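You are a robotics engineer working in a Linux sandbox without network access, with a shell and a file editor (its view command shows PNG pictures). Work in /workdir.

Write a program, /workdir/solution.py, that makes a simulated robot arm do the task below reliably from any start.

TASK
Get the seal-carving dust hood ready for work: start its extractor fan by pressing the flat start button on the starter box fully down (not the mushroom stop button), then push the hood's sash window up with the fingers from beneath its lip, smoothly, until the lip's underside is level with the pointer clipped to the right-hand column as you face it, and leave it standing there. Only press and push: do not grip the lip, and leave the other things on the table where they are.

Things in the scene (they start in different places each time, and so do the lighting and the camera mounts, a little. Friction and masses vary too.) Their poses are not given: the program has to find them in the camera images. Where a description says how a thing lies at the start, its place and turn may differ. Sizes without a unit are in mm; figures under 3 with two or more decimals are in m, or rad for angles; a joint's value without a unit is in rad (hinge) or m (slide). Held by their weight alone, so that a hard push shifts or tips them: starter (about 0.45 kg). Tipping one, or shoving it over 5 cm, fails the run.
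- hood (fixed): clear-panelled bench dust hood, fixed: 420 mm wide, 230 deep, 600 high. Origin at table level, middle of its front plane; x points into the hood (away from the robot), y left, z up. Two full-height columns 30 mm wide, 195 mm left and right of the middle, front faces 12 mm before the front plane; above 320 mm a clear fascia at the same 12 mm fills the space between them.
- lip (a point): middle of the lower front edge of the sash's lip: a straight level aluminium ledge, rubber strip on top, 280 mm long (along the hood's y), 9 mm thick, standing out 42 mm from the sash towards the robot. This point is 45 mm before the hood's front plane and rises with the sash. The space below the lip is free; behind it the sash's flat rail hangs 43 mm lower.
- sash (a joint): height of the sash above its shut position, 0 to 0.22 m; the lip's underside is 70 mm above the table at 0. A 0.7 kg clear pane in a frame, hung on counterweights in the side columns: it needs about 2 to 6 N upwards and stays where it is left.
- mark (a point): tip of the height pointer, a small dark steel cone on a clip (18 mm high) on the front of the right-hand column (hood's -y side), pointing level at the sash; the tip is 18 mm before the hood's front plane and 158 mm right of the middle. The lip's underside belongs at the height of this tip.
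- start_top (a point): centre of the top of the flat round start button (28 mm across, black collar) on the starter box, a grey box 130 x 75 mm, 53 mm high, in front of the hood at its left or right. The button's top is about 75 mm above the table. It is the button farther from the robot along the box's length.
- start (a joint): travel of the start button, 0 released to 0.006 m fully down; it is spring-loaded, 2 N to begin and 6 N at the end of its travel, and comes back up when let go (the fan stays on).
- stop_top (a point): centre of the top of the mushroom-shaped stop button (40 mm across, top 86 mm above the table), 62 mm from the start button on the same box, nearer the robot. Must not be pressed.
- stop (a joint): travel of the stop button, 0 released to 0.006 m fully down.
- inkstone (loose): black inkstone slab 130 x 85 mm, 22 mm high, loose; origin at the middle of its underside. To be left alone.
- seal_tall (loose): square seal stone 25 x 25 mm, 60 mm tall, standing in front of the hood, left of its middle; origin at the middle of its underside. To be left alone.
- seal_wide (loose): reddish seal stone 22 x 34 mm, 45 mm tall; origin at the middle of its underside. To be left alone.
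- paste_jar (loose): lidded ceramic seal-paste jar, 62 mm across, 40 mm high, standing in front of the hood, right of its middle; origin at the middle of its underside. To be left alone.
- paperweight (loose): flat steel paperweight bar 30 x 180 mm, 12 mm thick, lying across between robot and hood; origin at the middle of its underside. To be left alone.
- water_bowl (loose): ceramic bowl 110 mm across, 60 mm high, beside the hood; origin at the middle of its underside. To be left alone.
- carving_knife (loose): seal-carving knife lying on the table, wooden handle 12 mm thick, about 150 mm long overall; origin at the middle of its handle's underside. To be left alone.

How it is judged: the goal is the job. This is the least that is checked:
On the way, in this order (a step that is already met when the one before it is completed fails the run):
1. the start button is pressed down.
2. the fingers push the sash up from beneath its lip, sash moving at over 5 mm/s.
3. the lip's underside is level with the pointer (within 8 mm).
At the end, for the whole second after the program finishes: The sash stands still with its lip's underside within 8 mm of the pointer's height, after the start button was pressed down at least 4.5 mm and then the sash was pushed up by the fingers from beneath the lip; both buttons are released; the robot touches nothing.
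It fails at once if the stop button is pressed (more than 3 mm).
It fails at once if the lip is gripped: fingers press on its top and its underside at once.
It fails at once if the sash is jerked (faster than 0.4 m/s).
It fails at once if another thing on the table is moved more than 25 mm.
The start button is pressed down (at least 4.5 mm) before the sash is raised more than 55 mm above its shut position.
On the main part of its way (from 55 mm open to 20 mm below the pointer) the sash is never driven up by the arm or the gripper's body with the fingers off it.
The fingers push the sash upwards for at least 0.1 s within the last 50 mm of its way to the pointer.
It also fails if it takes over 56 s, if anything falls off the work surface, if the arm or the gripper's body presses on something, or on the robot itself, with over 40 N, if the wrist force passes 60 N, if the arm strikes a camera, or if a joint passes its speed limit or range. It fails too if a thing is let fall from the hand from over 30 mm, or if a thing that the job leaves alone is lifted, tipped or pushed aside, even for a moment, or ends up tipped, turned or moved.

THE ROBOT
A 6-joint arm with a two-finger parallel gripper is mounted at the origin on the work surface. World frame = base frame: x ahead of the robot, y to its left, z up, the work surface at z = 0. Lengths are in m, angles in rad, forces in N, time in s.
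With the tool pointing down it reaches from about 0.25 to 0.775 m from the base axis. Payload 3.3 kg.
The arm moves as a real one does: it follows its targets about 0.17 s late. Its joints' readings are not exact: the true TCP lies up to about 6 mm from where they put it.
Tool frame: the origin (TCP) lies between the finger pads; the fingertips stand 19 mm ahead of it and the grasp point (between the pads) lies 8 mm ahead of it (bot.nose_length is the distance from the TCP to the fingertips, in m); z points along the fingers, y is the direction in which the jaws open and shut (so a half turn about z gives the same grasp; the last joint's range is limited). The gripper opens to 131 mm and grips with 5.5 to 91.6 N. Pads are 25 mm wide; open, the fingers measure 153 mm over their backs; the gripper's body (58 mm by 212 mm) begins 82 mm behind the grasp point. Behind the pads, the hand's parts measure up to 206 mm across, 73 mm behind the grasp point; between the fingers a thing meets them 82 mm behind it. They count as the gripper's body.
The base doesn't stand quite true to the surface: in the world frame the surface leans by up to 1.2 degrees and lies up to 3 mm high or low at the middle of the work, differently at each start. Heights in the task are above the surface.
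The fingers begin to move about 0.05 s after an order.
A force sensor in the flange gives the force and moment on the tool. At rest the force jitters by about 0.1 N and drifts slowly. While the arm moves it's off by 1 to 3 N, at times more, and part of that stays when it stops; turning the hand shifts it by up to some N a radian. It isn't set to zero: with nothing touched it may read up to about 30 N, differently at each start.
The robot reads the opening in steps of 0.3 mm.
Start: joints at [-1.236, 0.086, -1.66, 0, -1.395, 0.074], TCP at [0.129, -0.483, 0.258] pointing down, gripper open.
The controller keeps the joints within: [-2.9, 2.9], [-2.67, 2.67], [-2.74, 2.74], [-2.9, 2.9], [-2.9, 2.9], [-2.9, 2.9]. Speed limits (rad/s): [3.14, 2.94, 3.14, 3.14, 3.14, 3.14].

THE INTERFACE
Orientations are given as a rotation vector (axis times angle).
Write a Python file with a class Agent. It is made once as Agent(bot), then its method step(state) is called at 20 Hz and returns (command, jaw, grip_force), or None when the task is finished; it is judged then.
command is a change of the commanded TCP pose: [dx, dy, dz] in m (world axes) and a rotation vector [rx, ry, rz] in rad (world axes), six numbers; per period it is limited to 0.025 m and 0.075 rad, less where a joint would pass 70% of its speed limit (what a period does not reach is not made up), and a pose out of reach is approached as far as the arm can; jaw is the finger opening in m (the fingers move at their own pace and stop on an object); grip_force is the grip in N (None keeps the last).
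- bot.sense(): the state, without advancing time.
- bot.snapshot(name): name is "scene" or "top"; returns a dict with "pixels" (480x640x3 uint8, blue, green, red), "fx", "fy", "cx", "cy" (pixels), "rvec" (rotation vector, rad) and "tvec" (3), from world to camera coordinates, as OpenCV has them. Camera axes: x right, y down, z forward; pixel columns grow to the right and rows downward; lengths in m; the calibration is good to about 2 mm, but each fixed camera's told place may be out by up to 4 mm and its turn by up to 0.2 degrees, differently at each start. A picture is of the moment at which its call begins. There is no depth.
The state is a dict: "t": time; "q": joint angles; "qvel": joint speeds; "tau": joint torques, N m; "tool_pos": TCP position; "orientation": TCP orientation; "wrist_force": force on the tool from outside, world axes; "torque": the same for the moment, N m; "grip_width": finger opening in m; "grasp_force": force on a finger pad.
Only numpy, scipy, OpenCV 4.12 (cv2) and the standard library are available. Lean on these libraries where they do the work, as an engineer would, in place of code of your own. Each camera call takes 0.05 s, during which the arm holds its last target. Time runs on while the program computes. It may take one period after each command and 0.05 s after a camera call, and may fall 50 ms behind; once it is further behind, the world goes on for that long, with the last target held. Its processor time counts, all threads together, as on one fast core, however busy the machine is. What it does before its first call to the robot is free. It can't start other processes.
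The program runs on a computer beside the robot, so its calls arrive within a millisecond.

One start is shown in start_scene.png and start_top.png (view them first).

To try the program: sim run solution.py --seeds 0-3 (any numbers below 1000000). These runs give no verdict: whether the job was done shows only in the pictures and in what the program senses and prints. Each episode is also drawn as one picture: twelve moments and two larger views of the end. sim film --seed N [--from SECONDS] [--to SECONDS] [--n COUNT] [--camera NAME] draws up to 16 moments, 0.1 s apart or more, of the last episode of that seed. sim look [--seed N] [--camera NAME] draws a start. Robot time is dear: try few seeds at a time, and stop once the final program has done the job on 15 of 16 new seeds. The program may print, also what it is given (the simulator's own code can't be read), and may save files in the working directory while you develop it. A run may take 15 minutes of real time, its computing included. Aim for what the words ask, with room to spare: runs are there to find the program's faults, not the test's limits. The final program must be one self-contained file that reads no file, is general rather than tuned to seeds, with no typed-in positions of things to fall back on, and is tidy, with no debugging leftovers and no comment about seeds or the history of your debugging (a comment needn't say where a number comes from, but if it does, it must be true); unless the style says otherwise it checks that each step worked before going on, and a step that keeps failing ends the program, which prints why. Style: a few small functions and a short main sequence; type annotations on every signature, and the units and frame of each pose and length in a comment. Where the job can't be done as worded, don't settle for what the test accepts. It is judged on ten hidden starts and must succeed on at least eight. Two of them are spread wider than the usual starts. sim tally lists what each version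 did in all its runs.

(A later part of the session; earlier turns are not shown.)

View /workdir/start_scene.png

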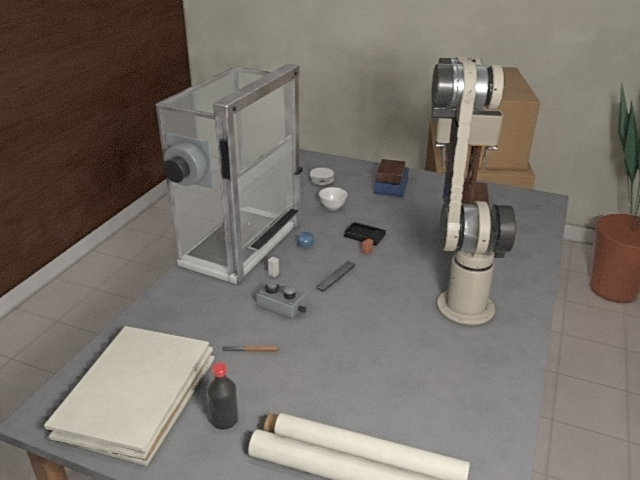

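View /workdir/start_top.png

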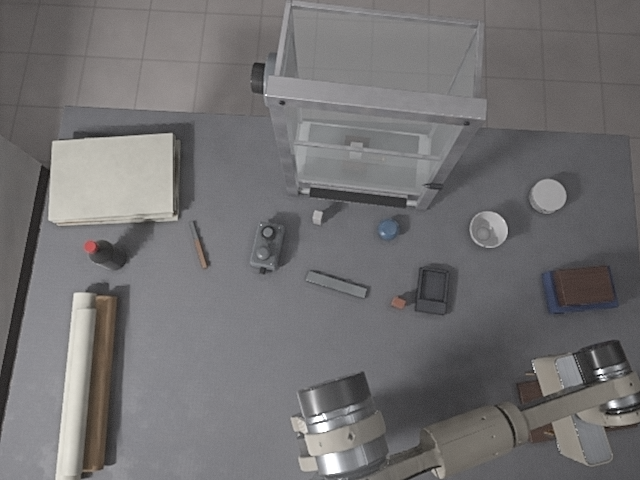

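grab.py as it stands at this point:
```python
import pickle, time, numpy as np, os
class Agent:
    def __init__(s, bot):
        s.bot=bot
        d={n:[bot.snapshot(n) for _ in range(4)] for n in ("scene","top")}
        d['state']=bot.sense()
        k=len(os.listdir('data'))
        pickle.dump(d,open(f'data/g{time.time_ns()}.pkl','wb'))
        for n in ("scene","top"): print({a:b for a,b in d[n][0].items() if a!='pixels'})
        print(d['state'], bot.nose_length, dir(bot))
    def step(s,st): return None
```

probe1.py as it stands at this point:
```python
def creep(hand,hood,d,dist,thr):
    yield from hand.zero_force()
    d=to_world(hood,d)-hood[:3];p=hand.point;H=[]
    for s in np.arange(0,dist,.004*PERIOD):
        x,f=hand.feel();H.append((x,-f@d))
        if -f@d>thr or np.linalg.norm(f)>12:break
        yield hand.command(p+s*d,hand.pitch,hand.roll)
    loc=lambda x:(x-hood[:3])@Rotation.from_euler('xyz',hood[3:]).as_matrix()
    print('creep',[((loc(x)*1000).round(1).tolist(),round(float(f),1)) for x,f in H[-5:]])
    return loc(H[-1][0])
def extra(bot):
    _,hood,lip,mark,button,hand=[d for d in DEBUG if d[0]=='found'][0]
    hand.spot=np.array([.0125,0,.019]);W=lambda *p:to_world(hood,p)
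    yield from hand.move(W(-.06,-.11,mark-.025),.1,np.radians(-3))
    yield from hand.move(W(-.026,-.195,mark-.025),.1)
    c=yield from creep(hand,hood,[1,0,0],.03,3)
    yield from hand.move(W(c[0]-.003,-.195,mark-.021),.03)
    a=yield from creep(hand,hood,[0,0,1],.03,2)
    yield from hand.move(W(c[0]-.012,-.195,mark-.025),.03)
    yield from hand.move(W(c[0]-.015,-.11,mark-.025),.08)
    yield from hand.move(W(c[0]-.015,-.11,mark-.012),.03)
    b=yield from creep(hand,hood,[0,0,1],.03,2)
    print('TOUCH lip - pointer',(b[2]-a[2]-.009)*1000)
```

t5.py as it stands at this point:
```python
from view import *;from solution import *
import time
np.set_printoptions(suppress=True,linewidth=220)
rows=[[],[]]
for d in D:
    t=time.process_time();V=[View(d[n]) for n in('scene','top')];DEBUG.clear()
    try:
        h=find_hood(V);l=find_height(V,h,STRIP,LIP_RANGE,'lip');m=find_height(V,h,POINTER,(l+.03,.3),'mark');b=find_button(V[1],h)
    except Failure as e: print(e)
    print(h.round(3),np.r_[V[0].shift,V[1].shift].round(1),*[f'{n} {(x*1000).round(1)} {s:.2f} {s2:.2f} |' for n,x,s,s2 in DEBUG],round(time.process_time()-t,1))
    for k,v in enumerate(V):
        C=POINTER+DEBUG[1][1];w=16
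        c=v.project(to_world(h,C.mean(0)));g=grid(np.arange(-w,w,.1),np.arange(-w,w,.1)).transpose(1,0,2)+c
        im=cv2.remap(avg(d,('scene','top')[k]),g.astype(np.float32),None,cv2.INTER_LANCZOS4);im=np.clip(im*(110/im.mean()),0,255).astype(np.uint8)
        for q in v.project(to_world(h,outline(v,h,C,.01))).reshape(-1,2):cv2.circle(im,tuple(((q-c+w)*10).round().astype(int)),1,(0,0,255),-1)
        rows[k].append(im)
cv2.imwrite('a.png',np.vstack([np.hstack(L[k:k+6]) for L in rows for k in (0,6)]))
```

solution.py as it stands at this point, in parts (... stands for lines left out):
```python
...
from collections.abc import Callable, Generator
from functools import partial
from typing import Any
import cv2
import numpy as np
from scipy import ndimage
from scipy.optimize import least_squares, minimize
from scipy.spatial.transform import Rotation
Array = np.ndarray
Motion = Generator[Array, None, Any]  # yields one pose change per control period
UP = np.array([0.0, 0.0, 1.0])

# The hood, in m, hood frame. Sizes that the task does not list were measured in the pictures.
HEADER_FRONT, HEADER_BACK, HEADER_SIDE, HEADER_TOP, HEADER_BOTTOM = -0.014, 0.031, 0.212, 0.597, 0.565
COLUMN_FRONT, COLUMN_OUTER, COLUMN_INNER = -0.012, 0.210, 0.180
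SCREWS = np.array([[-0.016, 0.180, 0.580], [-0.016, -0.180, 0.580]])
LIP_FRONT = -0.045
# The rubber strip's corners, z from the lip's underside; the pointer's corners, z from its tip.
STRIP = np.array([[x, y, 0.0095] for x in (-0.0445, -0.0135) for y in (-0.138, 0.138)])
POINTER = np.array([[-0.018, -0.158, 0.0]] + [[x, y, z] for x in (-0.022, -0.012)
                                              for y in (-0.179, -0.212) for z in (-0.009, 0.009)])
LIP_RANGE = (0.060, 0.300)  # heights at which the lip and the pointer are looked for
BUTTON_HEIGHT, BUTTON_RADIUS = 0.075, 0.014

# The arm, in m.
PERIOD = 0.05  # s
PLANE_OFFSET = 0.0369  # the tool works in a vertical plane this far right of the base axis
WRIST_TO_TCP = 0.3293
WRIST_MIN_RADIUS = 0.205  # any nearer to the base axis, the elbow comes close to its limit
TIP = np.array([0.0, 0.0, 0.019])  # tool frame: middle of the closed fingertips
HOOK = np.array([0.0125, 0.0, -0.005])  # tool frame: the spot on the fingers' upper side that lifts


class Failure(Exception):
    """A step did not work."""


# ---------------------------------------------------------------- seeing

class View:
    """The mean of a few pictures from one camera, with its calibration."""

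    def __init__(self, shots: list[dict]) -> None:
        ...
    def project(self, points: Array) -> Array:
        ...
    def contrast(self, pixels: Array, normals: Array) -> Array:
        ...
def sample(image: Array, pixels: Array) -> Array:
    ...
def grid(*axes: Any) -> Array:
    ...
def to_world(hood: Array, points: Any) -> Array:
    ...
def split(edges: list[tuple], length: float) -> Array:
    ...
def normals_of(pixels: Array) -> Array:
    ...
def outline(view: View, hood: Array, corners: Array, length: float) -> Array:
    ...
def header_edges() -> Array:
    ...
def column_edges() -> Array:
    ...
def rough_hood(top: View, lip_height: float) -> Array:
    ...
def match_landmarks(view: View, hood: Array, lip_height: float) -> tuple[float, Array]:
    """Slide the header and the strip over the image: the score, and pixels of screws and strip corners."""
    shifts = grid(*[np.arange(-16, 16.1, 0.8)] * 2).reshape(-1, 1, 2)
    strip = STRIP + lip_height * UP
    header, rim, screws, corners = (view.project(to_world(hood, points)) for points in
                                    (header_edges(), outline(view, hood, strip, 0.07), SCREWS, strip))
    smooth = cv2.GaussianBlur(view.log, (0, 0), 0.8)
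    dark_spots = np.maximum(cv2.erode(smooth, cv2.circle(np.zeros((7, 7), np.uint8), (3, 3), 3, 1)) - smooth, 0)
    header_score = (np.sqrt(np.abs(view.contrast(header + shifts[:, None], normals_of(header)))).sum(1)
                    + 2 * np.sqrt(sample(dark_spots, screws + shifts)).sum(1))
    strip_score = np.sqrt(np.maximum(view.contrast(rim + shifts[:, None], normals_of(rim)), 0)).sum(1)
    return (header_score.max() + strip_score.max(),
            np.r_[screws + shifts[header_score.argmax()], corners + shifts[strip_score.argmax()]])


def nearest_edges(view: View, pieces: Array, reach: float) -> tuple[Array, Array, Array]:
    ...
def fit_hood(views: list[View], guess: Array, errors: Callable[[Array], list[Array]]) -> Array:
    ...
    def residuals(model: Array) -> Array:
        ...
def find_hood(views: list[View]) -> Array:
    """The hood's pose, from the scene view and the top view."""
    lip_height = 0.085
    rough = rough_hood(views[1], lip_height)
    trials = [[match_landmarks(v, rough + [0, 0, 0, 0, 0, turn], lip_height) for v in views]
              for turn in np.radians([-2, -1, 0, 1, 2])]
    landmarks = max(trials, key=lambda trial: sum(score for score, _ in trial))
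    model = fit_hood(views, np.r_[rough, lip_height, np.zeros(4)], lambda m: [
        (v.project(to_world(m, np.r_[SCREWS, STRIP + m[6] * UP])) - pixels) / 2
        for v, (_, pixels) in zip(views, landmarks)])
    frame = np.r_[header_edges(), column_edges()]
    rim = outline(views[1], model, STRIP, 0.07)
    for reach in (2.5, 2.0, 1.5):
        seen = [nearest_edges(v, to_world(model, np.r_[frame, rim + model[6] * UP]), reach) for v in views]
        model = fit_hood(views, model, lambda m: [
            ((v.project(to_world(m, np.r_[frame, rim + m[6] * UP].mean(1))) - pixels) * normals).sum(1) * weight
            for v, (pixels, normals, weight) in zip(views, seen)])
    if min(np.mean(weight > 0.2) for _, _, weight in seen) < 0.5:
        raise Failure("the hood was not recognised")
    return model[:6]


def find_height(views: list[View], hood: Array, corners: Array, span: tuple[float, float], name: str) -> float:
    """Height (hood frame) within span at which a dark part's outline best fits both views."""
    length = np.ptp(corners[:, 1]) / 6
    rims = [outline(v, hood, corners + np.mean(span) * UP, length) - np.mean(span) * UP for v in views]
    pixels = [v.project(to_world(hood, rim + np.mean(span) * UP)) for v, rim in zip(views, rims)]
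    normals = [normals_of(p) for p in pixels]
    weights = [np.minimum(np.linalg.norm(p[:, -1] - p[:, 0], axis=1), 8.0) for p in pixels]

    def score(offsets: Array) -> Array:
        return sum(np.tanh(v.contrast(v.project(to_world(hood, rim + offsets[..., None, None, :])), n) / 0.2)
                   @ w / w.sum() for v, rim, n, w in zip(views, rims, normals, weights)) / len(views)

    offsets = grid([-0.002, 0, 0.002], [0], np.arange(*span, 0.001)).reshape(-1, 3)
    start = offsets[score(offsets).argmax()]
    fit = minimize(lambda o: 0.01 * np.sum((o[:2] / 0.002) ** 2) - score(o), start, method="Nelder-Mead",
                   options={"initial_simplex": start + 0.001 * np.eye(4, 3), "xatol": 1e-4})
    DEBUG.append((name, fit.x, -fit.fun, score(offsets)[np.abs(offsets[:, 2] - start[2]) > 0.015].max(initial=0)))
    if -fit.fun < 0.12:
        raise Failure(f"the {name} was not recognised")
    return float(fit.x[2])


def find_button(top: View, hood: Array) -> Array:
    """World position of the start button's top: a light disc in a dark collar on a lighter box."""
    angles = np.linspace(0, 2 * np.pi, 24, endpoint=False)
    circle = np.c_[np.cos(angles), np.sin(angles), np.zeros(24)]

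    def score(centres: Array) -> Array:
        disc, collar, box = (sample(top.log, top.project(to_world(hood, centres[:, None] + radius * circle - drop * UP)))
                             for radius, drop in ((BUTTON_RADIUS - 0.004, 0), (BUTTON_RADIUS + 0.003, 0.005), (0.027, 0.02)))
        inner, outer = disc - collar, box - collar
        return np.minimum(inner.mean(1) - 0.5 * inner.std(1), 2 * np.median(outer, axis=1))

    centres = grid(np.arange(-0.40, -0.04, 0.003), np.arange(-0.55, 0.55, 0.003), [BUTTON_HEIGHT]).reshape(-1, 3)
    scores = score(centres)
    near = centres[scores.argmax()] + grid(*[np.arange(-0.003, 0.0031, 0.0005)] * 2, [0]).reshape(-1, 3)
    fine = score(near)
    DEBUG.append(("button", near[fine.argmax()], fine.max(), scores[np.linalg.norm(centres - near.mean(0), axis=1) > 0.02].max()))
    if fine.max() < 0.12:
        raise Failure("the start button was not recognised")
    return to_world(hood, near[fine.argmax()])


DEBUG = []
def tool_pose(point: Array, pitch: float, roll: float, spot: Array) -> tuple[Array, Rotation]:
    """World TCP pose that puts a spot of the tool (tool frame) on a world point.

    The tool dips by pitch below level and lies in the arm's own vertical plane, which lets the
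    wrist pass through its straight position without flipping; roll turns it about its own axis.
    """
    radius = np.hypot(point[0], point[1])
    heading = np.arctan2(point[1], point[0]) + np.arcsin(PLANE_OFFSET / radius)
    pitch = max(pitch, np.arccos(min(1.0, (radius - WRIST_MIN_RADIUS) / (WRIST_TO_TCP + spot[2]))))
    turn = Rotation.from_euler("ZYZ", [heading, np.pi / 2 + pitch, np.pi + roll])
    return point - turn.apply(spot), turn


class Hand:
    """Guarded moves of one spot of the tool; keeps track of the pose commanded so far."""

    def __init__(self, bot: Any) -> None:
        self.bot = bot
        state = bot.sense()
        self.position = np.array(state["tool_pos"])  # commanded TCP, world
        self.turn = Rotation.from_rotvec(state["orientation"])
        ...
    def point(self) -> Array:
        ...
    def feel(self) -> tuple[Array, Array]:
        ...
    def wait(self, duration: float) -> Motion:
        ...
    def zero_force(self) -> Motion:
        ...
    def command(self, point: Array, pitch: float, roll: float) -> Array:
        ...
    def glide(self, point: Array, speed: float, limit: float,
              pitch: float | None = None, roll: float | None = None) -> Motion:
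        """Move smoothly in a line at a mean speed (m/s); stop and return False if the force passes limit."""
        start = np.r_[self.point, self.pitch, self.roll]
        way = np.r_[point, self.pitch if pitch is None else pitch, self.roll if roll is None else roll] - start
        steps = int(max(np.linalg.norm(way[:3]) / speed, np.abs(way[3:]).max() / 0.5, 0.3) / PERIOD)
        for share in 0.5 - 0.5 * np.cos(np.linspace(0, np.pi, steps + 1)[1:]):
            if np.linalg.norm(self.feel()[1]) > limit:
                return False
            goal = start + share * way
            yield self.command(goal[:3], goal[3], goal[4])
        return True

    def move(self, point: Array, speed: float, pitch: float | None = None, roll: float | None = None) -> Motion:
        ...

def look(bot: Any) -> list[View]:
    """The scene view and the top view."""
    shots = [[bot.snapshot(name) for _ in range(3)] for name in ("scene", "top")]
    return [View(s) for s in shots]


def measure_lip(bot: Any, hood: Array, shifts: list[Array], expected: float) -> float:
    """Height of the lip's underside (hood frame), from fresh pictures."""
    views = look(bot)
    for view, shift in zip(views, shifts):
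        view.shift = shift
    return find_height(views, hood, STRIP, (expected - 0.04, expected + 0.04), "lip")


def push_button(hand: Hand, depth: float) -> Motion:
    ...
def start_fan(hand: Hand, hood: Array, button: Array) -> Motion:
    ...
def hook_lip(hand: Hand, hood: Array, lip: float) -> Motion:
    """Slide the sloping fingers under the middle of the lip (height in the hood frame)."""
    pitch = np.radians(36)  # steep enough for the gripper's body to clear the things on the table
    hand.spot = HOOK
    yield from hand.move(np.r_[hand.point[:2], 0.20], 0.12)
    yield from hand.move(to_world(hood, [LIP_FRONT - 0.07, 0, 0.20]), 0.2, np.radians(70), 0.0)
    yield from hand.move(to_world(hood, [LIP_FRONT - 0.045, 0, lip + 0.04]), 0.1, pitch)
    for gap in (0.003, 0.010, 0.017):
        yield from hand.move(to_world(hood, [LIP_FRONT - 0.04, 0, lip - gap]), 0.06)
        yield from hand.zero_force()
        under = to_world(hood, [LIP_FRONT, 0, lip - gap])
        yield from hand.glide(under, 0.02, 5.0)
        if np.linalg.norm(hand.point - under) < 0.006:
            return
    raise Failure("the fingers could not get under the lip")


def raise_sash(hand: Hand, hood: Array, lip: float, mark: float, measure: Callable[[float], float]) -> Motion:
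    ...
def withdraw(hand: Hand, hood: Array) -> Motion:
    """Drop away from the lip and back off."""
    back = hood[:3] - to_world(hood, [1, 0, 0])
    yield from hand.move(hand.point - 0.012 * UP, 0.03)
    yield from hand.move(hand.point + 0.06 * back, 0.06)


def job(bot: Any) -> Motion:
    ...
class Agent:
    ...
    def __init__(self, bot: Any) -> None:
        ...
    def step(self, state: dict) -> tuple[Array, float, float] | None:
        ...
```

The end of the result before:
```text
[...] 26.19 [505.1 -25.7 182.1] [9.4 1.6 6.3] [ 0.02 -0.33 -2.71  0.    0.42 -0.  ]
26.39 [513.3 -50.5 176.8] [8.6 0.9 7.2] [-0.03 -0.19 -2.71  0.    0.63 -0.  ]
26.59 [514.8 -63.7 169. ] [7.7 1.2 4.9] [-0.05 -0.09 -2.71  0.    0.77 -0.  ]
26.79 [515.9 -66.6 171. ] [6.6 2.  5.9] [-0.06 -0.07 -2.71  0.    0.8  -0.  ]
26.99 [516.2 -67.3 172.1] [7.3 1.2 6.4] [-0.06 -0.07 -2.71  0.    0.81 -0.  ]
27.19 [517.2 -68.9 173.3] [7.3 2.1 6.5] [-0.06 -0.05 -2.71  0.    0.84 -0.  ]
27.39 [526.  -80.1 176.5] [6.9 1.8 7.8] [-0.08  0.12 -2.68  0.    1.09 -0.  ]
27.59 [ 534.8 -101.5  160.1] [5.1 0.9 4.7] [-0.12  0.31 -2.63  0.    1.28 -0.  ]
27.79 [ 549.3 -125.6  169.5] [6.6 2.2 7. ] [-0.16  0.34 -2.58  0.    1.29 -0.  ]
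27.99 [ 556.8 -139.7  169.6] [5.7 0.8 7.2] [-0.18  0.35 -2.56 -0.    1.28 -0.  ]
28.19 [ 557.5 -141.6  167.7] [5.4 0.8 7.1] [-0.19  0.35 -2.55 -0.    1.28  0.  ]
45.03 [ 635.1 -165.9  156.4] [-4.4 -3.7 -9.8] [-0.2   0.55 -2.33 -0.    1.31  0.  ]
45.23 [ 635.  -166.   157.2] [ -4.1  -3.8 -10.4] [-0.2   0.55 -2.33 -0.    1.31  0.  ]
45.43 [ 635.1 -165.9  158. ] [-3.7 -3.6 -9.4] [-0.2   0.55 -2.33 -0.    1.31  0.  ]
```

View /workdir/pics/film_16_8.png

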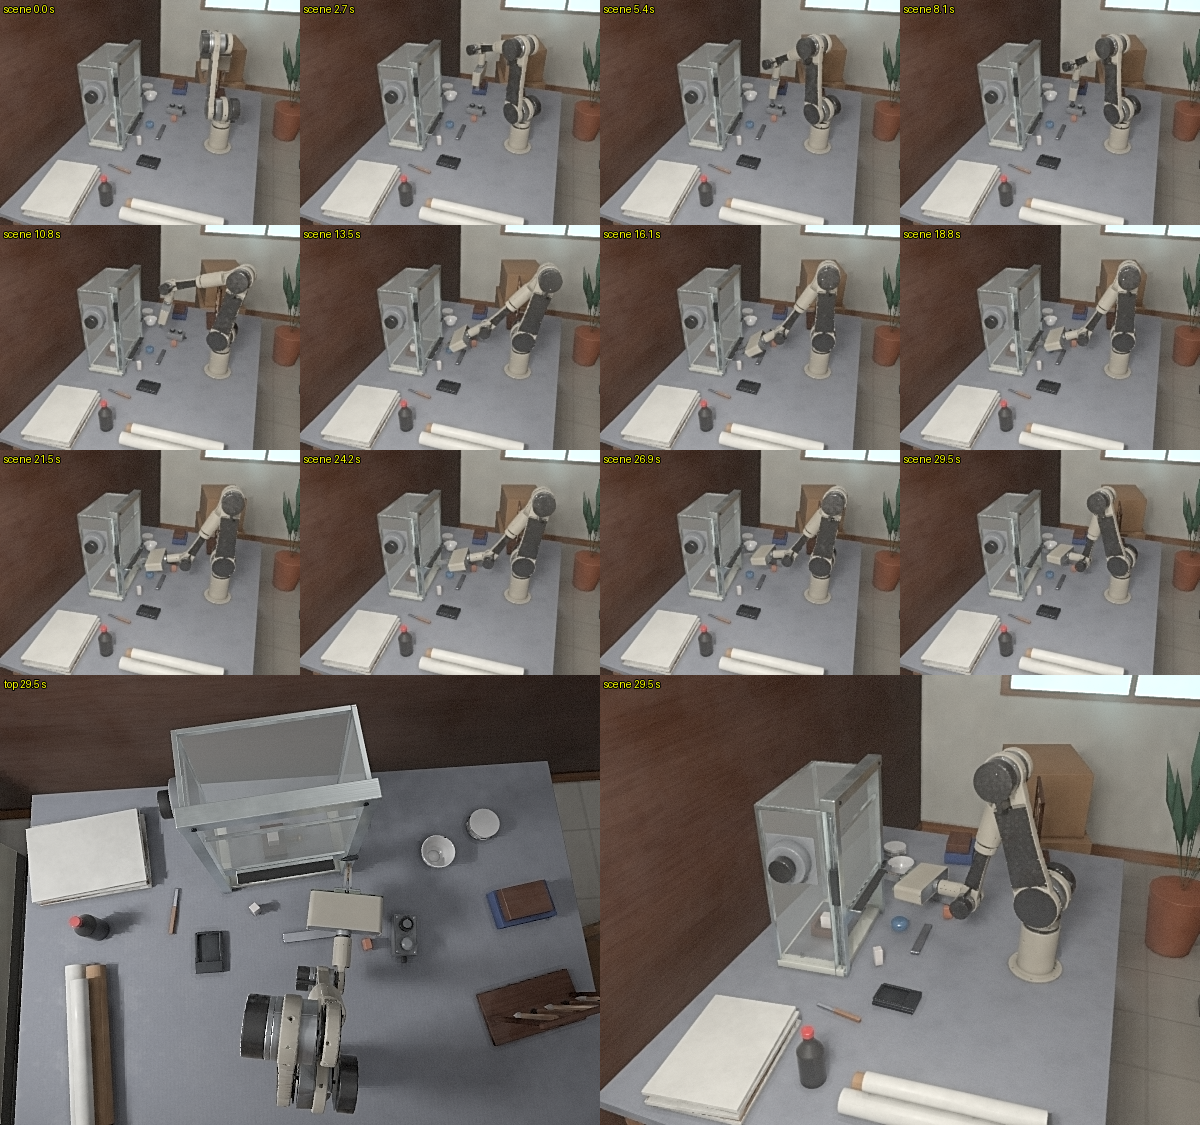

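```bash
cd /workdir; python3 - <<'E'
s=open('solution.py').read()
s=s.replace('''    pitch = max(pitch, np.arccos(min(1.0, (radius - WRIST_MIN_RADIUS) / (WRIST_TO_TCP + spot[2]))))
''','')
s=s.replace('''    radius = np.hypot(point[0], point[1])
    heading = np.arctan2(point[1], point[0]) + np.arcsin(PLANE_OFFSET / radius)''','''    heading = np.arctan2(point[1], point[0]) + np.arcsin(PLANE_OFFSET / np.hypot(point[0], point[1]))''')
s=s.replace('''class Hand:
''','''def least_pitch(point: Array, spot: Array) -> float:
    """The flattest pitch at which a spot (tool frame) reaches a world point with room for the elbow."""
    room = (np.hypot(point[0], point[1]) - WRIST_MIN_RADIUS) / (WRIST_TO_TCP + spot[2])
    return float(np.arccos(room)) if room < 1 else -np.inf


class Hand:
''')
s=s.replace('''        start = np.r_[self.point, self.pitch, self.roll]
        way = np.r_[point, self.pitch if pitch is None else pitch, self.roll if roll is None else roll] - start
        steps = int(max(np.linalg.norm(way[:3]) / speed, np.abs(way[3:]).max() / 0.5, 0.3) / PERIOD)''','''        pitch = max(self.pitch if pitch is None else pitch, least_pitch(point, self.spot))
        start = np.r_[self.point, self.pitch, self.roll]
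        way = np.r_[point, pitch, self.roll if roll is None else roll] - start
        steps = int(max(np.linalg.norm(way[:3]) / speed, np.abs(way[3:]).max() / TURN_SPEED, 0.3) / PERIOD)''')
s=s.replace("WRIST_MIN_RADIUS = 0.205","WRIST_MIN_RADIUS = 0.22")
s=s.replace("PERIOD = 0.05  # s\n","PERIOD = 0.05  # s\nTURN_SPEED = 0.35  # rad/s, mean\n")
s=s.replace("lip - gap]), 0.06)","lip - gap]), 0.04)").replace("0.06 * back, 0.06)","0.055 * back, 0.04)")
open('solution.py','w').write(s)
p=open('probe1.py').read()
p=p.replace("W(-.026,-.195,mark-.025),.1)","W(-.024,-.195,mark-.025),.1,np.radians(-3))").replace("mark-.021),.03)","mark-.016),.03)").replace("mark-.012),.03)","mark-.006),.03)").replace(".004*PERIOD",".005*PERIOD")
open('probe1.py','w').write(p)
E
cat solution.py devtail.py probe1.py > dev.py; sim run dev.py --seeds 1,5,6,11 | grep -v 'press \['
```

```text
seed 1: ran (46.58 s, 0.78 s of it while the program computed)
  peaks (forces smoothed over 0.04 s; joint_speed as a share of its limit): {'wrist_N': 13.98, 'joint_speed': 0.37}
  printed:
    start button pressed: 6.4 mm of travel felt
    done: the lip stands +1.2 mm from the pointer
    creep [([-17.1, -196.0, 220.0], -0.0), ([-16.8, -195.8, 220.1], 0.0), ([-16.5, -195.6, 220.1], 0.1), ([-16.2, -195.6, 220.0], 1.5), ([-16.0, -195.6, 220.0], 3.7)]
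    creep [([-19.0, -194.9, 236.7], 0.3), ([-18.9, -194.9, 237.0], 0.6), ([-19.0, -194.9, 237.0], 1.4), ([-19.0, -194.9, 237.0], 1.9), ([-19.0, -194.9, 237.0], 2.9)]
    creep [([-31.1, -110.3, 252.0], 0.9), ([-31.1, -110.3, 252.2], 0.6), ([-31.1, -110.3, 252.4], 1.2), ([-31.1, -110.3, 252.4], 1.5), ([-31.1, -110.3, 252.4], 2.1)]
    TOUCH lip - pointer 6.387451441458589
    lip [-0.0015 -0.0002  0.0883] 0.6789434193140322 0.4990078230502417
    pointer [-0.0002  0.0006  0.2446] 0.6561936743978288 0.3833017243430986
    button [-0.1435  0.26    0.075 ] 0.6931399771224483 0.1671302928428835
    found [ 0.6287  0.1114 -0.0071  0.0016  0.0179  0.1348] 0.08829019584589898 0.24457552349014317 [0.453  0.3498 0.0709]
    lip [-0.0011 -0.0002  0.2216] 0.8449773552210813 0.6079866703181753
    hook 0.22697618324138233 0.2216052688524554 [-0.6903  0.3447 -2.6838]
    lip [-0.0006 -0.      0.2417] 0.8446084182510959 0.5453157227951027
    hook 0.24886856615097833 0.24165948730769368 [-7.0573 -1.8641  0.0394]
    lip [-0.0006 -0.0001  0.2457] 0.8455596099457963 0.5492073692071583
    hook 0.25272551208034943 0.24567984743410803 [-0.3564  1.0052 -0.1935]
    lip [-0.0006  0.      0.2457] 0.8537728790499827 0.5571562801592449
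    qmin [-1.236  -0.5288 -2.6608 -0.0024 -1.3952 -0.0055] qmax [ 0.7235  0.436  -1.6607  0.0053  1.413   0.536 ]
seed 5: ran (44.68 s, 0.72 s of it while the program computed)
  peaks (forces smoothed over 0.04 s; joint_speed as a share of its limit): {'wrist_N': 15.98, 'joint_speed': 0.35}
  printed:
    start button pressed: 6.4 mm of travel felt
    done: the lip stands -1.1 mm from the pointer
    creep [([-13.6, -195.3, 178.8], 0.0), ([-13.3, -195.3, 178.7], 0.3), ([-13.1, -195.3, 178.8], 0.0), ([-12.9, -195.3, 178.7], 0.7), ([-12.7, -195.3, 178.7], 4.3)]
    creep [([-15.7, -195.3, 198.9], 0.0), ([-15.7, -195.3, 199.2], -0.2), ([-15.7, -195.3, 199.3], 0.7), ([-15.7, -195.3, 199.3], 1.2), ([-15.7, -195.3, 199.3], 2.1)]
    creep [([-27.7, -110.0, 211.2], 1.1), ([-27.7, -110.0, 211.4], 0.7), ([-27.7, -110.0, 211.7], 0.6), ([-27.7, -110.0, 211.9], 1.0), ([-27.7, -110.0, 212.0], 2.0)]
    TOUCH lip - pointer 3.654212738539034
    lip [-0.0004 -0.0005  0.069 ] 0.8358279265771726 0.4305247025112016
    pointer [0.0002 0.0004 0.2033] 0.7517044196736629 0.3982746807933216
    button [-0.186 -0.328  0.075] 0.6728116807320895 0.1641771501563537
    found [ 0.6506  0.0296 -0.0062  0.0124  0.0018 -0.0697] 0.0689548824615292 0.20326572882650998 [ 0.4423 -0.2856  0.065 ]
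    lip [-0.0007 -0.0006  0.1757] 0.9036790025474715 0.5461415915391407
    hook 0.1859678986512151 0.17571349370107434 [-1.0613 -1.5574 -3.5951]
    lip [-0.0002 -0.0002  0.2021] 0.8890781872225886 0.4809392737886924
    hook 0.2131821634392268 0.20214712903904491 [-3.2925 -0.5657  0.1093]
    lip [-0.0002 -0.0002  0.2021] 0.8918505392264033 0.4838123226017073
    qmin [-1.236  -0.1142 -2.6332 -0.0013 -1.3952 -0.5181] qmax [ 0.1335  0.5909 -1.6608  0.0026  1.5547  0.0741]
seed 6: ran (42.68 s, 0.78 s of it while the program computed)
  peaks (forces smoothed over 0.04 s; joint_speed as a share of its limit): {'wrist_N': 13.64, 'joint_speed': 0.46}
  printed:
    start button pressed: 6.5 mm of travel felt
    done: the lip stands -0.3 mm from the pointer
    creep [([-18.7, -196.3, 201.8], 1.1), ([-18.4, -196.1, 201.8], 0.7), ([-18.1, -195.9, 201.7], 0.6), ([-17.8, -195.8, 201.8], 0.8), ([-17.5, -195.7, 201.8], 3.0)]
    creep [([-20.5, -195.2, 218.7], -0.2), ([-20.5, -195.2, 219.0], -0.2), ([-20.5, -195.2, 219.1], 1.0), ([-20.6, -195.2, 219.1], 1.3), ([-20.6, -195.2, 219.2], 2.2)]
    creep [([-32.5, -110.2, 229.2], 1.0), ([-32.5, -110.2, 229.5], 0.3), ([-32.5, -110.2, 229.7], 0.6), ([-32.5, -110.2, 229.7], 1.5), ([-32.6, -110.2, 229.8], 2.2)]
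    TOUCH lip - pointer 1.5971328818300354
    lip [-0.0003 -0.0004  0.0813] 0.80792456199403 0.436695264629856
    pointer [0.0009 0.0001 0.2264] 0.5944287557778368 0.30319832810179287
    button [-0.1965 -0.2685  0.075 ] 0.7312605241354425 0.16929043754143258
    found [ 0.619  -0.035  -0.0009 -0.0012  0.0105 -0.0397] 0.0812586627927935 0.22636124561407078 [ 0.4128 -0.2955  0.0765]
    lip [-0.0007 -0.0005  0.2045] 0.7969095464175192 0.4520566700871907
    hook 0.20874208052615262 0.20445610289979255 [ 2.6299 -0.0174 -0.2036]
    lip [-0.0005 -0.0004  0.2261] 0.7715393479758637 0.42512427877591635
    hook 0.230394416641827 0.22614681374493978 [ 0.0206 -1.5437  0.4674]
    lip [-0.0006 -0.0003  0.2261] 0.7823297445879369 0.43435347916453027
    qmin [-1.236  -0.3536 -2.689  -0.0029 -1.3952 -0.5982] qmax [ 0.0126  0.4688 -1.6607  0.0031  1.4766  0.074 ]
seed 11: ran (43.23 s, 0.83 s of it while the program computed)
  peaks (forces smoothed over 0.04 s; joint_speed as a share of its limit): {'wrist_N': 15.31, 'joint_speed': 0.37}
  printed:
    start button pressed: 6.4 mm of travel felt
    done: the lip stands -0.9 mm from the pointer
    creep [([-7.0, -195.2, 151.8], 0.3), ([-6.8, -195.2, 151.8], 0.5), ([-6.5, -195.2, 151.8], 0.5), ([-6.3, -195.2, 151.8], 2.2), ([-6.2, -195.3, 151.7], 4.6)]
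    creep [([-9.1, -195.2, 162.3], -0.2), ([-9.1, -195.2, 162.6], 0.5), ([-9.2, -195.2, 162.6], 1.3), ([-9.3, -195.2, 162.6], 1.9), ([-9.4, -195.2, 162.7], 2.5)]
    creep [([-21.2, -110.3, 171.1], 0.3), ([-21.2, -110.2, 171.5], -0.0), ([-21.2, -110.2, 171.8], 0.9), ([-21.2, -110.3, 171.8], 1.8), ([-21.3, -110.3, 172.0], 2.0)]
    TOUCH lip - pointer 0.26876090953293663
    lip [-0.0003 -0.0004  0.0763] 0.7396921281881488 0.34530595776231193
    pointer [0.0007 0.0009 0.1763] 0.7307455902930288 0.42618528272982675
    button [-0.1685  0.2865  0.075 ] 0.5995426094125864 0.24130007226549935
    found [ 0.5805  0.0455 -0.0048 -0.0096 -0.0046 -0.1448] 0.07628622200837266 0.17634468299278527 [0.4549 0.3541 0.0667]
    lip [-0.0006 -0.0006  0.1543] 0.7780217147278246 0.3352426223942367
    hook 0.15909983494831653 0.15426378857578837 [-3.492  -1.4781 -1.7844]
    lip [-0.0005 -0.001   0.1756] 0.7646549291867124 0.3261320722244931
    hook 0.18092876918046147 0.175620393414463 [-1.5227 -1.1605  0.2231]
    lip [-0.0004 -0.0009  0.1754] 0.7612757307289751 0.32650844028964987
    qmin [-1.236  -0.5271 -2.6869 -0.0084 -1.3952 -0.0043] qmax [ 0.7274  0.3115 -1.6608  0.004   1.0436  0.8251]
seed 1 drawn, picture: /workdir/pics/film_21_1.png
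seed 5 drawn, picture: /workdir/pics/film_21_5.png
seed 6 drawn, picture: /workdir/pics/film_21_6.png
seed 11 drawn, picture: /workdir/pics/film_21_11.png
4 run
```

```bash
cd /workdir; python3 - <<'E'
s=open('solution.py').read()
def rep(a,b):
    global s
    assert a in s,a
    s=s.replace(a,b)
rep('''# The rubber strip's corners, z from the lip's underside; the pointer's corners, z from its tip.
STRIP = np.array([[x, y, 0.0095]''','''# Corners of the lip's dark strip, z from the lip's underside (apparent height, calibrated by touch).
STRIP = np.array([[x, y, 0.0065]''')
rep("POINTER = np","# Corners of the pointer's cone and clip, z from its tip.\nPOINTER = np")
rep("np.arange(-16, 16.1, 0.8)","np.arange(-20, 20.1, 0.8)")
rep("lip_height = 0.085","lip_height = 0.095  # first guess: the sash is shut or a little open")
rep("-fit.fun < 0.12","-fit.fun < 0.35")
rep("fine.max() < 0.12","fine.max() < 0.3")
rep("np.arange(-0.40, -0.04, 0.003), np.arange(-0.55, 0.55, 0.003)","np.arange(-0.46, -0.03, 0.003), np.arange(-0.55, 0.55, 0.003)")
i=s.index("def measure_lip");j=s.index("class Agent")
s=s[:i]+'''def measure_lip(bot: Any, hood: Array, shifts: list[Array], span: tuple[float, float]) -> float:
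    """Height of the lip's underside within span (hood frame), from fresh pictures."""
    views = look(bot)
    for view, shift in zip(views, shifts):
        view.shift = shift
    return find_height(views, hood, STRIP, span, "lip")


def push_button(hand: Hand, depth: float) -> Motion:
    """Go slowly down, by depth at most, to a hard stop; return the springy travel felt before it."""
    start = hand.point
    trace = []
    for drop in np.arange(0, depth, 0.006 * PERIOD):
        position, force = hand.feel()
        trace.append((position[2], force[2]))
        if force[2] > 11.0 or np.linalg.norm(force) > 20.0:
            break
        yield hand.command(start - drop * UP, hand.pitch, hand.roll)
    heights, forces = np.array(trace).T
    DEBUG.append(("press", np.c_[heights, forces]))
    in_air = heights > heights[-1] + 0.008
    if forces[-1] <= 11.0 or not in_air.any():
        return 0.0
    untouched = forces < np.median(forces[in_air]) + 1.2
    return float(heights[untouched][-1] - heights[-1])


def start_fan(hand: Hand, hood: Array, button: Array) -> Motion:
    """Press the start button (its top, world) fully down and let it go."""
    # Leaning back, with the gripper's body along the hood's front, keeps wrist and body off the hood.
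    roll = np.arctan2(button[1], button[0]) - hood[5]
    yield from hand.move(button + 0.10 * UP, 0.2, np.radians(82), roll)
    for shift in ([0, 0, 0], [0.003, 0.008, 0], [0.003, -0.008, 0]):
        above = button + shift + 0.02 * UP
        yield from hand.move(above, 0.07)
        yield from hand.zero_force()
        travel = yield from push_button(hand, 0.04)
        yield from hand.glide(above, 0.04, np.inf)
        if travel > 0.005:
            print(f"start button pressed: {travel * 1000:.1f} mm of travel felt")
            return
    raise Failure("the start button would not go fully down")


def face_hood(hand: Hand, hood: Array) -> Motion:
    """Go up and over the things on the table to the middle of the hood's front."""
    yield from hand.move(np.r_[hand.point[:2], TRAVEL_HEIGHT], 0.12)
    yield from hand.move(to_world(hood, [LIP_FRONT - 0.06, 0, TRAVEL_HEIGHT]), 0.2, np.radians(70), 0.0)
    hand.spot = HOOK
    yield from hand.move(to_world(hood, [LIP_FRONT - 0.05, 0, 0.13]), 0.08, ENTRY_PITCH)


def hook_lip(hand: Hand, hood: Array, lip: float) -> Motion:
    """Slide the sloping fingers under the middle of the lip (height in the hood frame), lower if they bump."""
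    for gap in (0.0, 0.008, 0.016):
        under = to_world(hood, [LIP_FRONT, 0, lip - gap])
        yield from hand.move(to_world(hood, [LIP_FRONT - 0.04, 0, lip - gap]), 0.04, ENTRY_PITCH)
        yield from hand.zero_force()
        yield from hand.glide(under, 0.02, 7.0)
        if np.linalg.norm(hand.point - under) < 0.006:
            return
        yield from hand.glide(to_world(hood, [LIP_FRONT - 0.04, 0, lip - gap]), 0.04, np.inf)
    raise Failure("the fingers could not get under the lip")


def raise_sash(hand: Hand, hood: Array, lip: float, mark: float, measure: Callable[[], float]) -> Motion:
    """Push the lip up to the mark (heights in the hood frame): most of the way blind, the rest as seen."""
    rise = to_world(hood, UP) - hood[:3]
    yield from hand.move(to_world(hood, [LIP_FRONT - 0.002, 0, max(lip, mark - 0.018)]), 0.035, LIFT_PITCH)
    for _ in range(3):
        remaining = mark - measure()
        DEBUG.append(("hook", (hand.feel()[0] - hood[:3]) @ rise, mark - remaining))
        if not 0.002 < remaining < 0.04:  # level, or left behind
            return
        yield from hand.move(hand.point + remaining * rise, 0.02)


def withdraw(hand: Hand, hood: Array) -> Motion:
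    """Drop away from the lip and back off."""
    back = hood[:3] - to_world(hood, [1, 0, 0])
    yield from hand.move(hand.point - 0.012 * UP, 0.03)
    yield from hand.move(hand.point + 0.055 * back, 0.04)


def job(bot: Any) -> Motion:
    """The whole task."""
    views = look(bot)
    hood = find_hood(views)
    lip = find_height(views, hood, STRIP, LIP_RANGE, "lip")
    mark = find_height(views, hood, POINTER, (lip + 0.03, LIP_RANGE[1]), "pointer")
    button = find_button(views[1], hood)
    measure = partial(measure_lip, bot, hood, [v.shift for v in views], (lip - 0.02, mark + 0.03))

    hand = Hand(bot)
    DEBUG.append(("found", hood, lip, mark, button, hand))
    yield from start_fan(hand, hood, button)
    yield from face_hood(hand, hood)
    for _ in range(2):
        yield from hook_lip(hand, hood, lip)
        yield from raise_sash(hand, hood, lip, mark, measure)
        yield from withdraw(hand, hood)
        lip = measure()
        if lip > mark - LEVEL:
            break
    result = f"the lip is seen {(lip - mark) * 1000:+.1f} mm from the pointer"
    if abs(lip - mark) > LEVEL:
        raise Failure(result)
    print(f"done: {result}")


'''+s[j:]
rep('''the spot on the fingers' upper side that lifts
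''','''the spot on the fingers' upper side that lifts
TRAVEL_HEIGHT = 0.19  # of the fingertips above the table
ENTRY_PITCH = np.radians(36)  # under the low lip: steep enough for the body to clear the things on the table
LIFT_PITCH = np.radians(12)  # the hand flattens to this as the sash rises
LEVEL = 0.005  # largest difference seen between lip and pointer that counts as level
''')
open('solution.py','w').write(s)
E
sim run grab.py --seeds 100-123 | grep -c ' ran'
sed -i 's/for k in (0,6)\]/for k in range(0,len(L),12)]/; s/L\[k:k+6\]/L[k:k+12]/; s/^cv2.imwrite(.a.png.,\(.*\))$/cv2.imwrite("a.png",cv2.resize(\1,None,fx=.5,fy=.5,interpolation=cv2.INTER_AREA))/' t5.py; python3 t5.py
```

View /workdir/a.png

```text
24
[ 0.629  0.111 -0.007  0.002  0.018  0.135] [ 0.8  1.3 -0.5  1.7] lip [-1.6 -0.1 91.2] 0.68 0.50 | mark [ -0.2   0.7 244.6] 0.66 0.38 | button [-143.5  260.    75. ] 0.70 0.17 | 1.0
[ 0.61   0.07  -0.001  0.011  0.003 -0.147] [ 2.7  1.2 -0.6 -1.1] lip [ -0.4  -0.5 101.7] 0.82 0.39 | mark [  0.2   0.7 222.6] 0.65 0.27 | button [-127. -325.   75.] 0.78 0.21 | 0.9
[ 0.568 -0.034 -0.002  0.001 -0.02   0.021] [-0.6 -0.1  0.3  0.5] lip [-0.3 -0.7 77.2] 0.68 0.34 | mark [  0.9   0.6 210.2] 0.73 0.49 | button [-155.  -265.5   75. ] 0.86 0.20 | 0.9
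[ 0.651  0.03  -0.006  0.012  0.002 -0.07 ] [-1.6 -0.5 -0.3  0.1] lip [-0.4 -0.5 71.8] 0.84 0.43 | mark [  0.1   0.3 203.3] 0.75 0.39 | button [-186. -328.   75.] 0.67 0.16 | 1.0
[ 0.571 -0.015 -0.004  0.012  0.    -0.124] [ 1.5  3.5 -0.  -0.5] lip [-0.   0.1 76.6] 0.73 0.36 | mark [  0.9   0.3 185.4] 0.71 0.43 | button [-127. -296.   75.] 0.90 0.20 | 0.9
[ 0.593  0.11  -0.004 -0.008  0.011 -0.132] [-1.   0.1  0.2  0.8] lip [-0.7  0.3 76.8] 0.72 0.36 | mark [  1.    0.5 238.4] 0.61 0.37 | button [-232.5  274.5   75. ] 0.62 0.25 | 0.9
[ 0.619 -0.035 -0.001 -0.001  0.01  -0.04 ] [-1.6 -0.3  0.8  1.2] lip [-0.1 -0.4 83.8] 0.81 0.44 | mark [  0.9   0.1 226.5] 0.60 0.29 | button [-196.5 -268.5   75. ] 0.73 0.17 | 1.0
[ 0.68   0.    -0.007 -0.009  0.017  0.082] [ 0.9  1.6 -0.4 -0.9] lip [  0.   -0.2 109.3] 0.92 0.44 | mark [  0.4   0.5 245.3] 0.77 0.30 | button [-255.5 -250.5   75. ] 0.87 0.20 | 1.0
[ 0.584  0.045 -0.005 -0.003  0.008  0.084] [ 0.2 -1.1 -0.6  0.8] lip [-0.1 -0.1 87.6] 0.75 0.49 | mark [  0.8   0.4 206.3] 0.66 0.48 | button [-212. -347.   75.] 0.90 0.20 | 0.9
[ 0.691 -0.06  -0.003  0.013 -0.008 -0.087] [ 0.6  0.7  0.1 -0.5] lip [ -0.6  -0.7 105.3] 0.79 0.45 | mark [  1.2   0.5 168.5] 0.65 0.34 | button [-196.  241.   75.] 0.80 0.19 | 0.9
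[ 0.581  0.046 -0.005 -0.01  -0.005 -0.145] [-1.1  1.1  0.4  0.6] lip [-0.3 -0.4 79.2] 0.74 0.35 | mark [  0.7   0.9 176.3] 0.73 0.43 | button [-168.5  286.    75. ] 0.60 0.24 | 0.9
[ 0.655 -0.047 -0.006  0.005  0.013 -0.113] [-0.2 -0.3 -0.2  1.1] lip [ -0.7  -0.7 103.9] 0.74 0.46 | mark [  0.9   0.6 229.2] 0.59 0.35 | button [-256.   320.5   75. ] 0.70 0.18 | 0.9
[ 0.685  0.1   -0.003 -0.011 -0.018  0.024] [-1.5 -0.5  1.  -0. ] lip [-0.3  0.2 86.4] 0.74 0.35 | mark [  0.7   0.2 246.2] 0.66 0.35 | button [-223.  -296.5   75. ] 0.88 0.16 | 0.8
[ 0.681 -0.03  -0.004 -0.    -0.009  0.108] [ 1.2 -1.9 -0.7 -0.5] lip [-0.1 -0.3 99.5] 0.84 0.36 | mark [  0.7   0.9 193. ] 0.75 0.45 | button [-116.5  345.    75. ] 0.78 0.23 | 0.8
[ 0.565  0.025 -0.006  0.01   0.004 -0.059] [ 1.1  1.6 -0.5 -0.8] lip [-0.5 -0.4 97.1] 0.77 0.40 | mark [  0.2   1.  249.2] 0.66 0.34 | button [-143.   272.5   75. ] 0.60 0.22 | 0.9
[ 0.675 -0.081 -0.005 -0.007  0.009 -0.143] [ 0.4 -0.6  0.2  0.5] lip [ -0.3  -0.2 106.4] 0.79 0.40 | mark [  0.8   0.6 238.2] 0.46 0.19 | button [-154.5 -334.5   75. ] 0.53 0.19 | 0.8
[ 0.643 -0.018 -0.008  0.003  0.008 -0.117] [ 0.1 -1.7 -0.7  1.7] lip [-0.7 -0.5 87.9] 0.83 0.44 | mark [  0.7   0.7 232.4] 0.67 0.24 | button [-157.5 -325.5   75. ] 1.04 0.16 | 0.8
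[ 0.623 -0.044 -0.008 -0.011  0.008  0.067] [-1.1 -0.   0.5 -0.4] lip [ -0.1  -0.  110.9] 0.88 0.53 | mark [  0.3   0.4 205.7] 0.63 0.38 | button [-236.  -302.5   75. ] 0.69 0.24 | 0.9
[ 0.684  0.066 -0.003 -0.003  0.008 -0.003] [ 1.2 -1.4 -1.1 -0.8] lip [-0.9 -0.5 92.8] 0.74 0.41 | mark [  0.2   1.1 247.3] 0.56 0.17 | button [-184.5  248.    75. ] 0.72 0.21 | 0.8
[ 0.633 -0.058 -0.004  0.008 -0.013 -0.014] [-1.3 -0.6 -0.4  0. ] lip [ 0.1 -0.4 76.2] 0.85 0.48 | mark [  0.3   0.4 194.6] 0.72 0.29 | button [-191.5 -275.5   75. ] 0.76 0.23 | 0.8
[ 0.674 -0.082  0.     0.004 -0.014 -0.049] [ 1.3 -0.6 -0.6 -0.4] lip [  0.2  -0.2 106.2] 0.81 0.33 | mark [  1.1   0.1 208.8] 0.65 0.31 | button [-224.5  283.    75. ] 0.78 0.14 | 0.9
[ 0.7    0.076  0.001  0.003 -0.019 -0.005] [ 0.5 -0.3 -0.3  1.2] lip [ -0.7  -0.3 101. ] 0.82 0.45 | mark [  1.2   0.7 174.9] 0.65 0.35 | button [-233.  -300.5   75. ] 0.84 0.17 | 0.8
[ 0.692  0.111 -0.001 -0.022 -0.007 -0.055] [-0.6  0.8  1.5  0.2] lip [ 0.1  0.  90.6] 0.91 0.33 | mark [  1.2   0.  179.7] 0.74 0.46 | button [-154.5 -353.5   75. ] 0.74 0.27 | 0.8
[ 0.61  -0.028 -0.002 -0.012  0.005  0.044] [-0.6  0.5  0.4 -0. ] lip [ -0.2  -0.5 110.4] 0.85 0.50 | mark [  1.    0.6 238.9] 0.72 0.44 | button [-184.5 -257.5   75. ] 0.82 0.16 | 0.8
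[ 0.536  0.089 -0.005 -0.01  -0.014 -0.145] [-0.7 -1.7 -0.2 -0.3] lip [-0.2 -0.2 82.7] 0.80 0.45 | mark [ -0.2   0.5 243.3] 0.67 0.34 | button [-196.5  255.5   75. ] 0.73 0.20 | 0.8
[ 0.605 -0.016 -0.002  0.003  0.005  0.033] [ 0.4 -0.3 -0.6 -1.2] lip [-0.3 -0.3 78.1] 0.72 0.37 | mark [ -0.3   0.6 212.2] 0.72 0.44 | button [-155.   352.5   75. ] 0.62 0.15 | 0.8
the hood was not recognised
[ 0.605 -0.016 -0.002  0.003  0.005  0.033] [ 4.3  2.4 -1.  -4.9] 0.5
Traceback (most recent call last):
  File "/workdir/t5.py", line 12, in <module>
    C=POINTER+DEBUG[1][1];w=16
              ~~~~~^^^
IndexError: list index out of range
```

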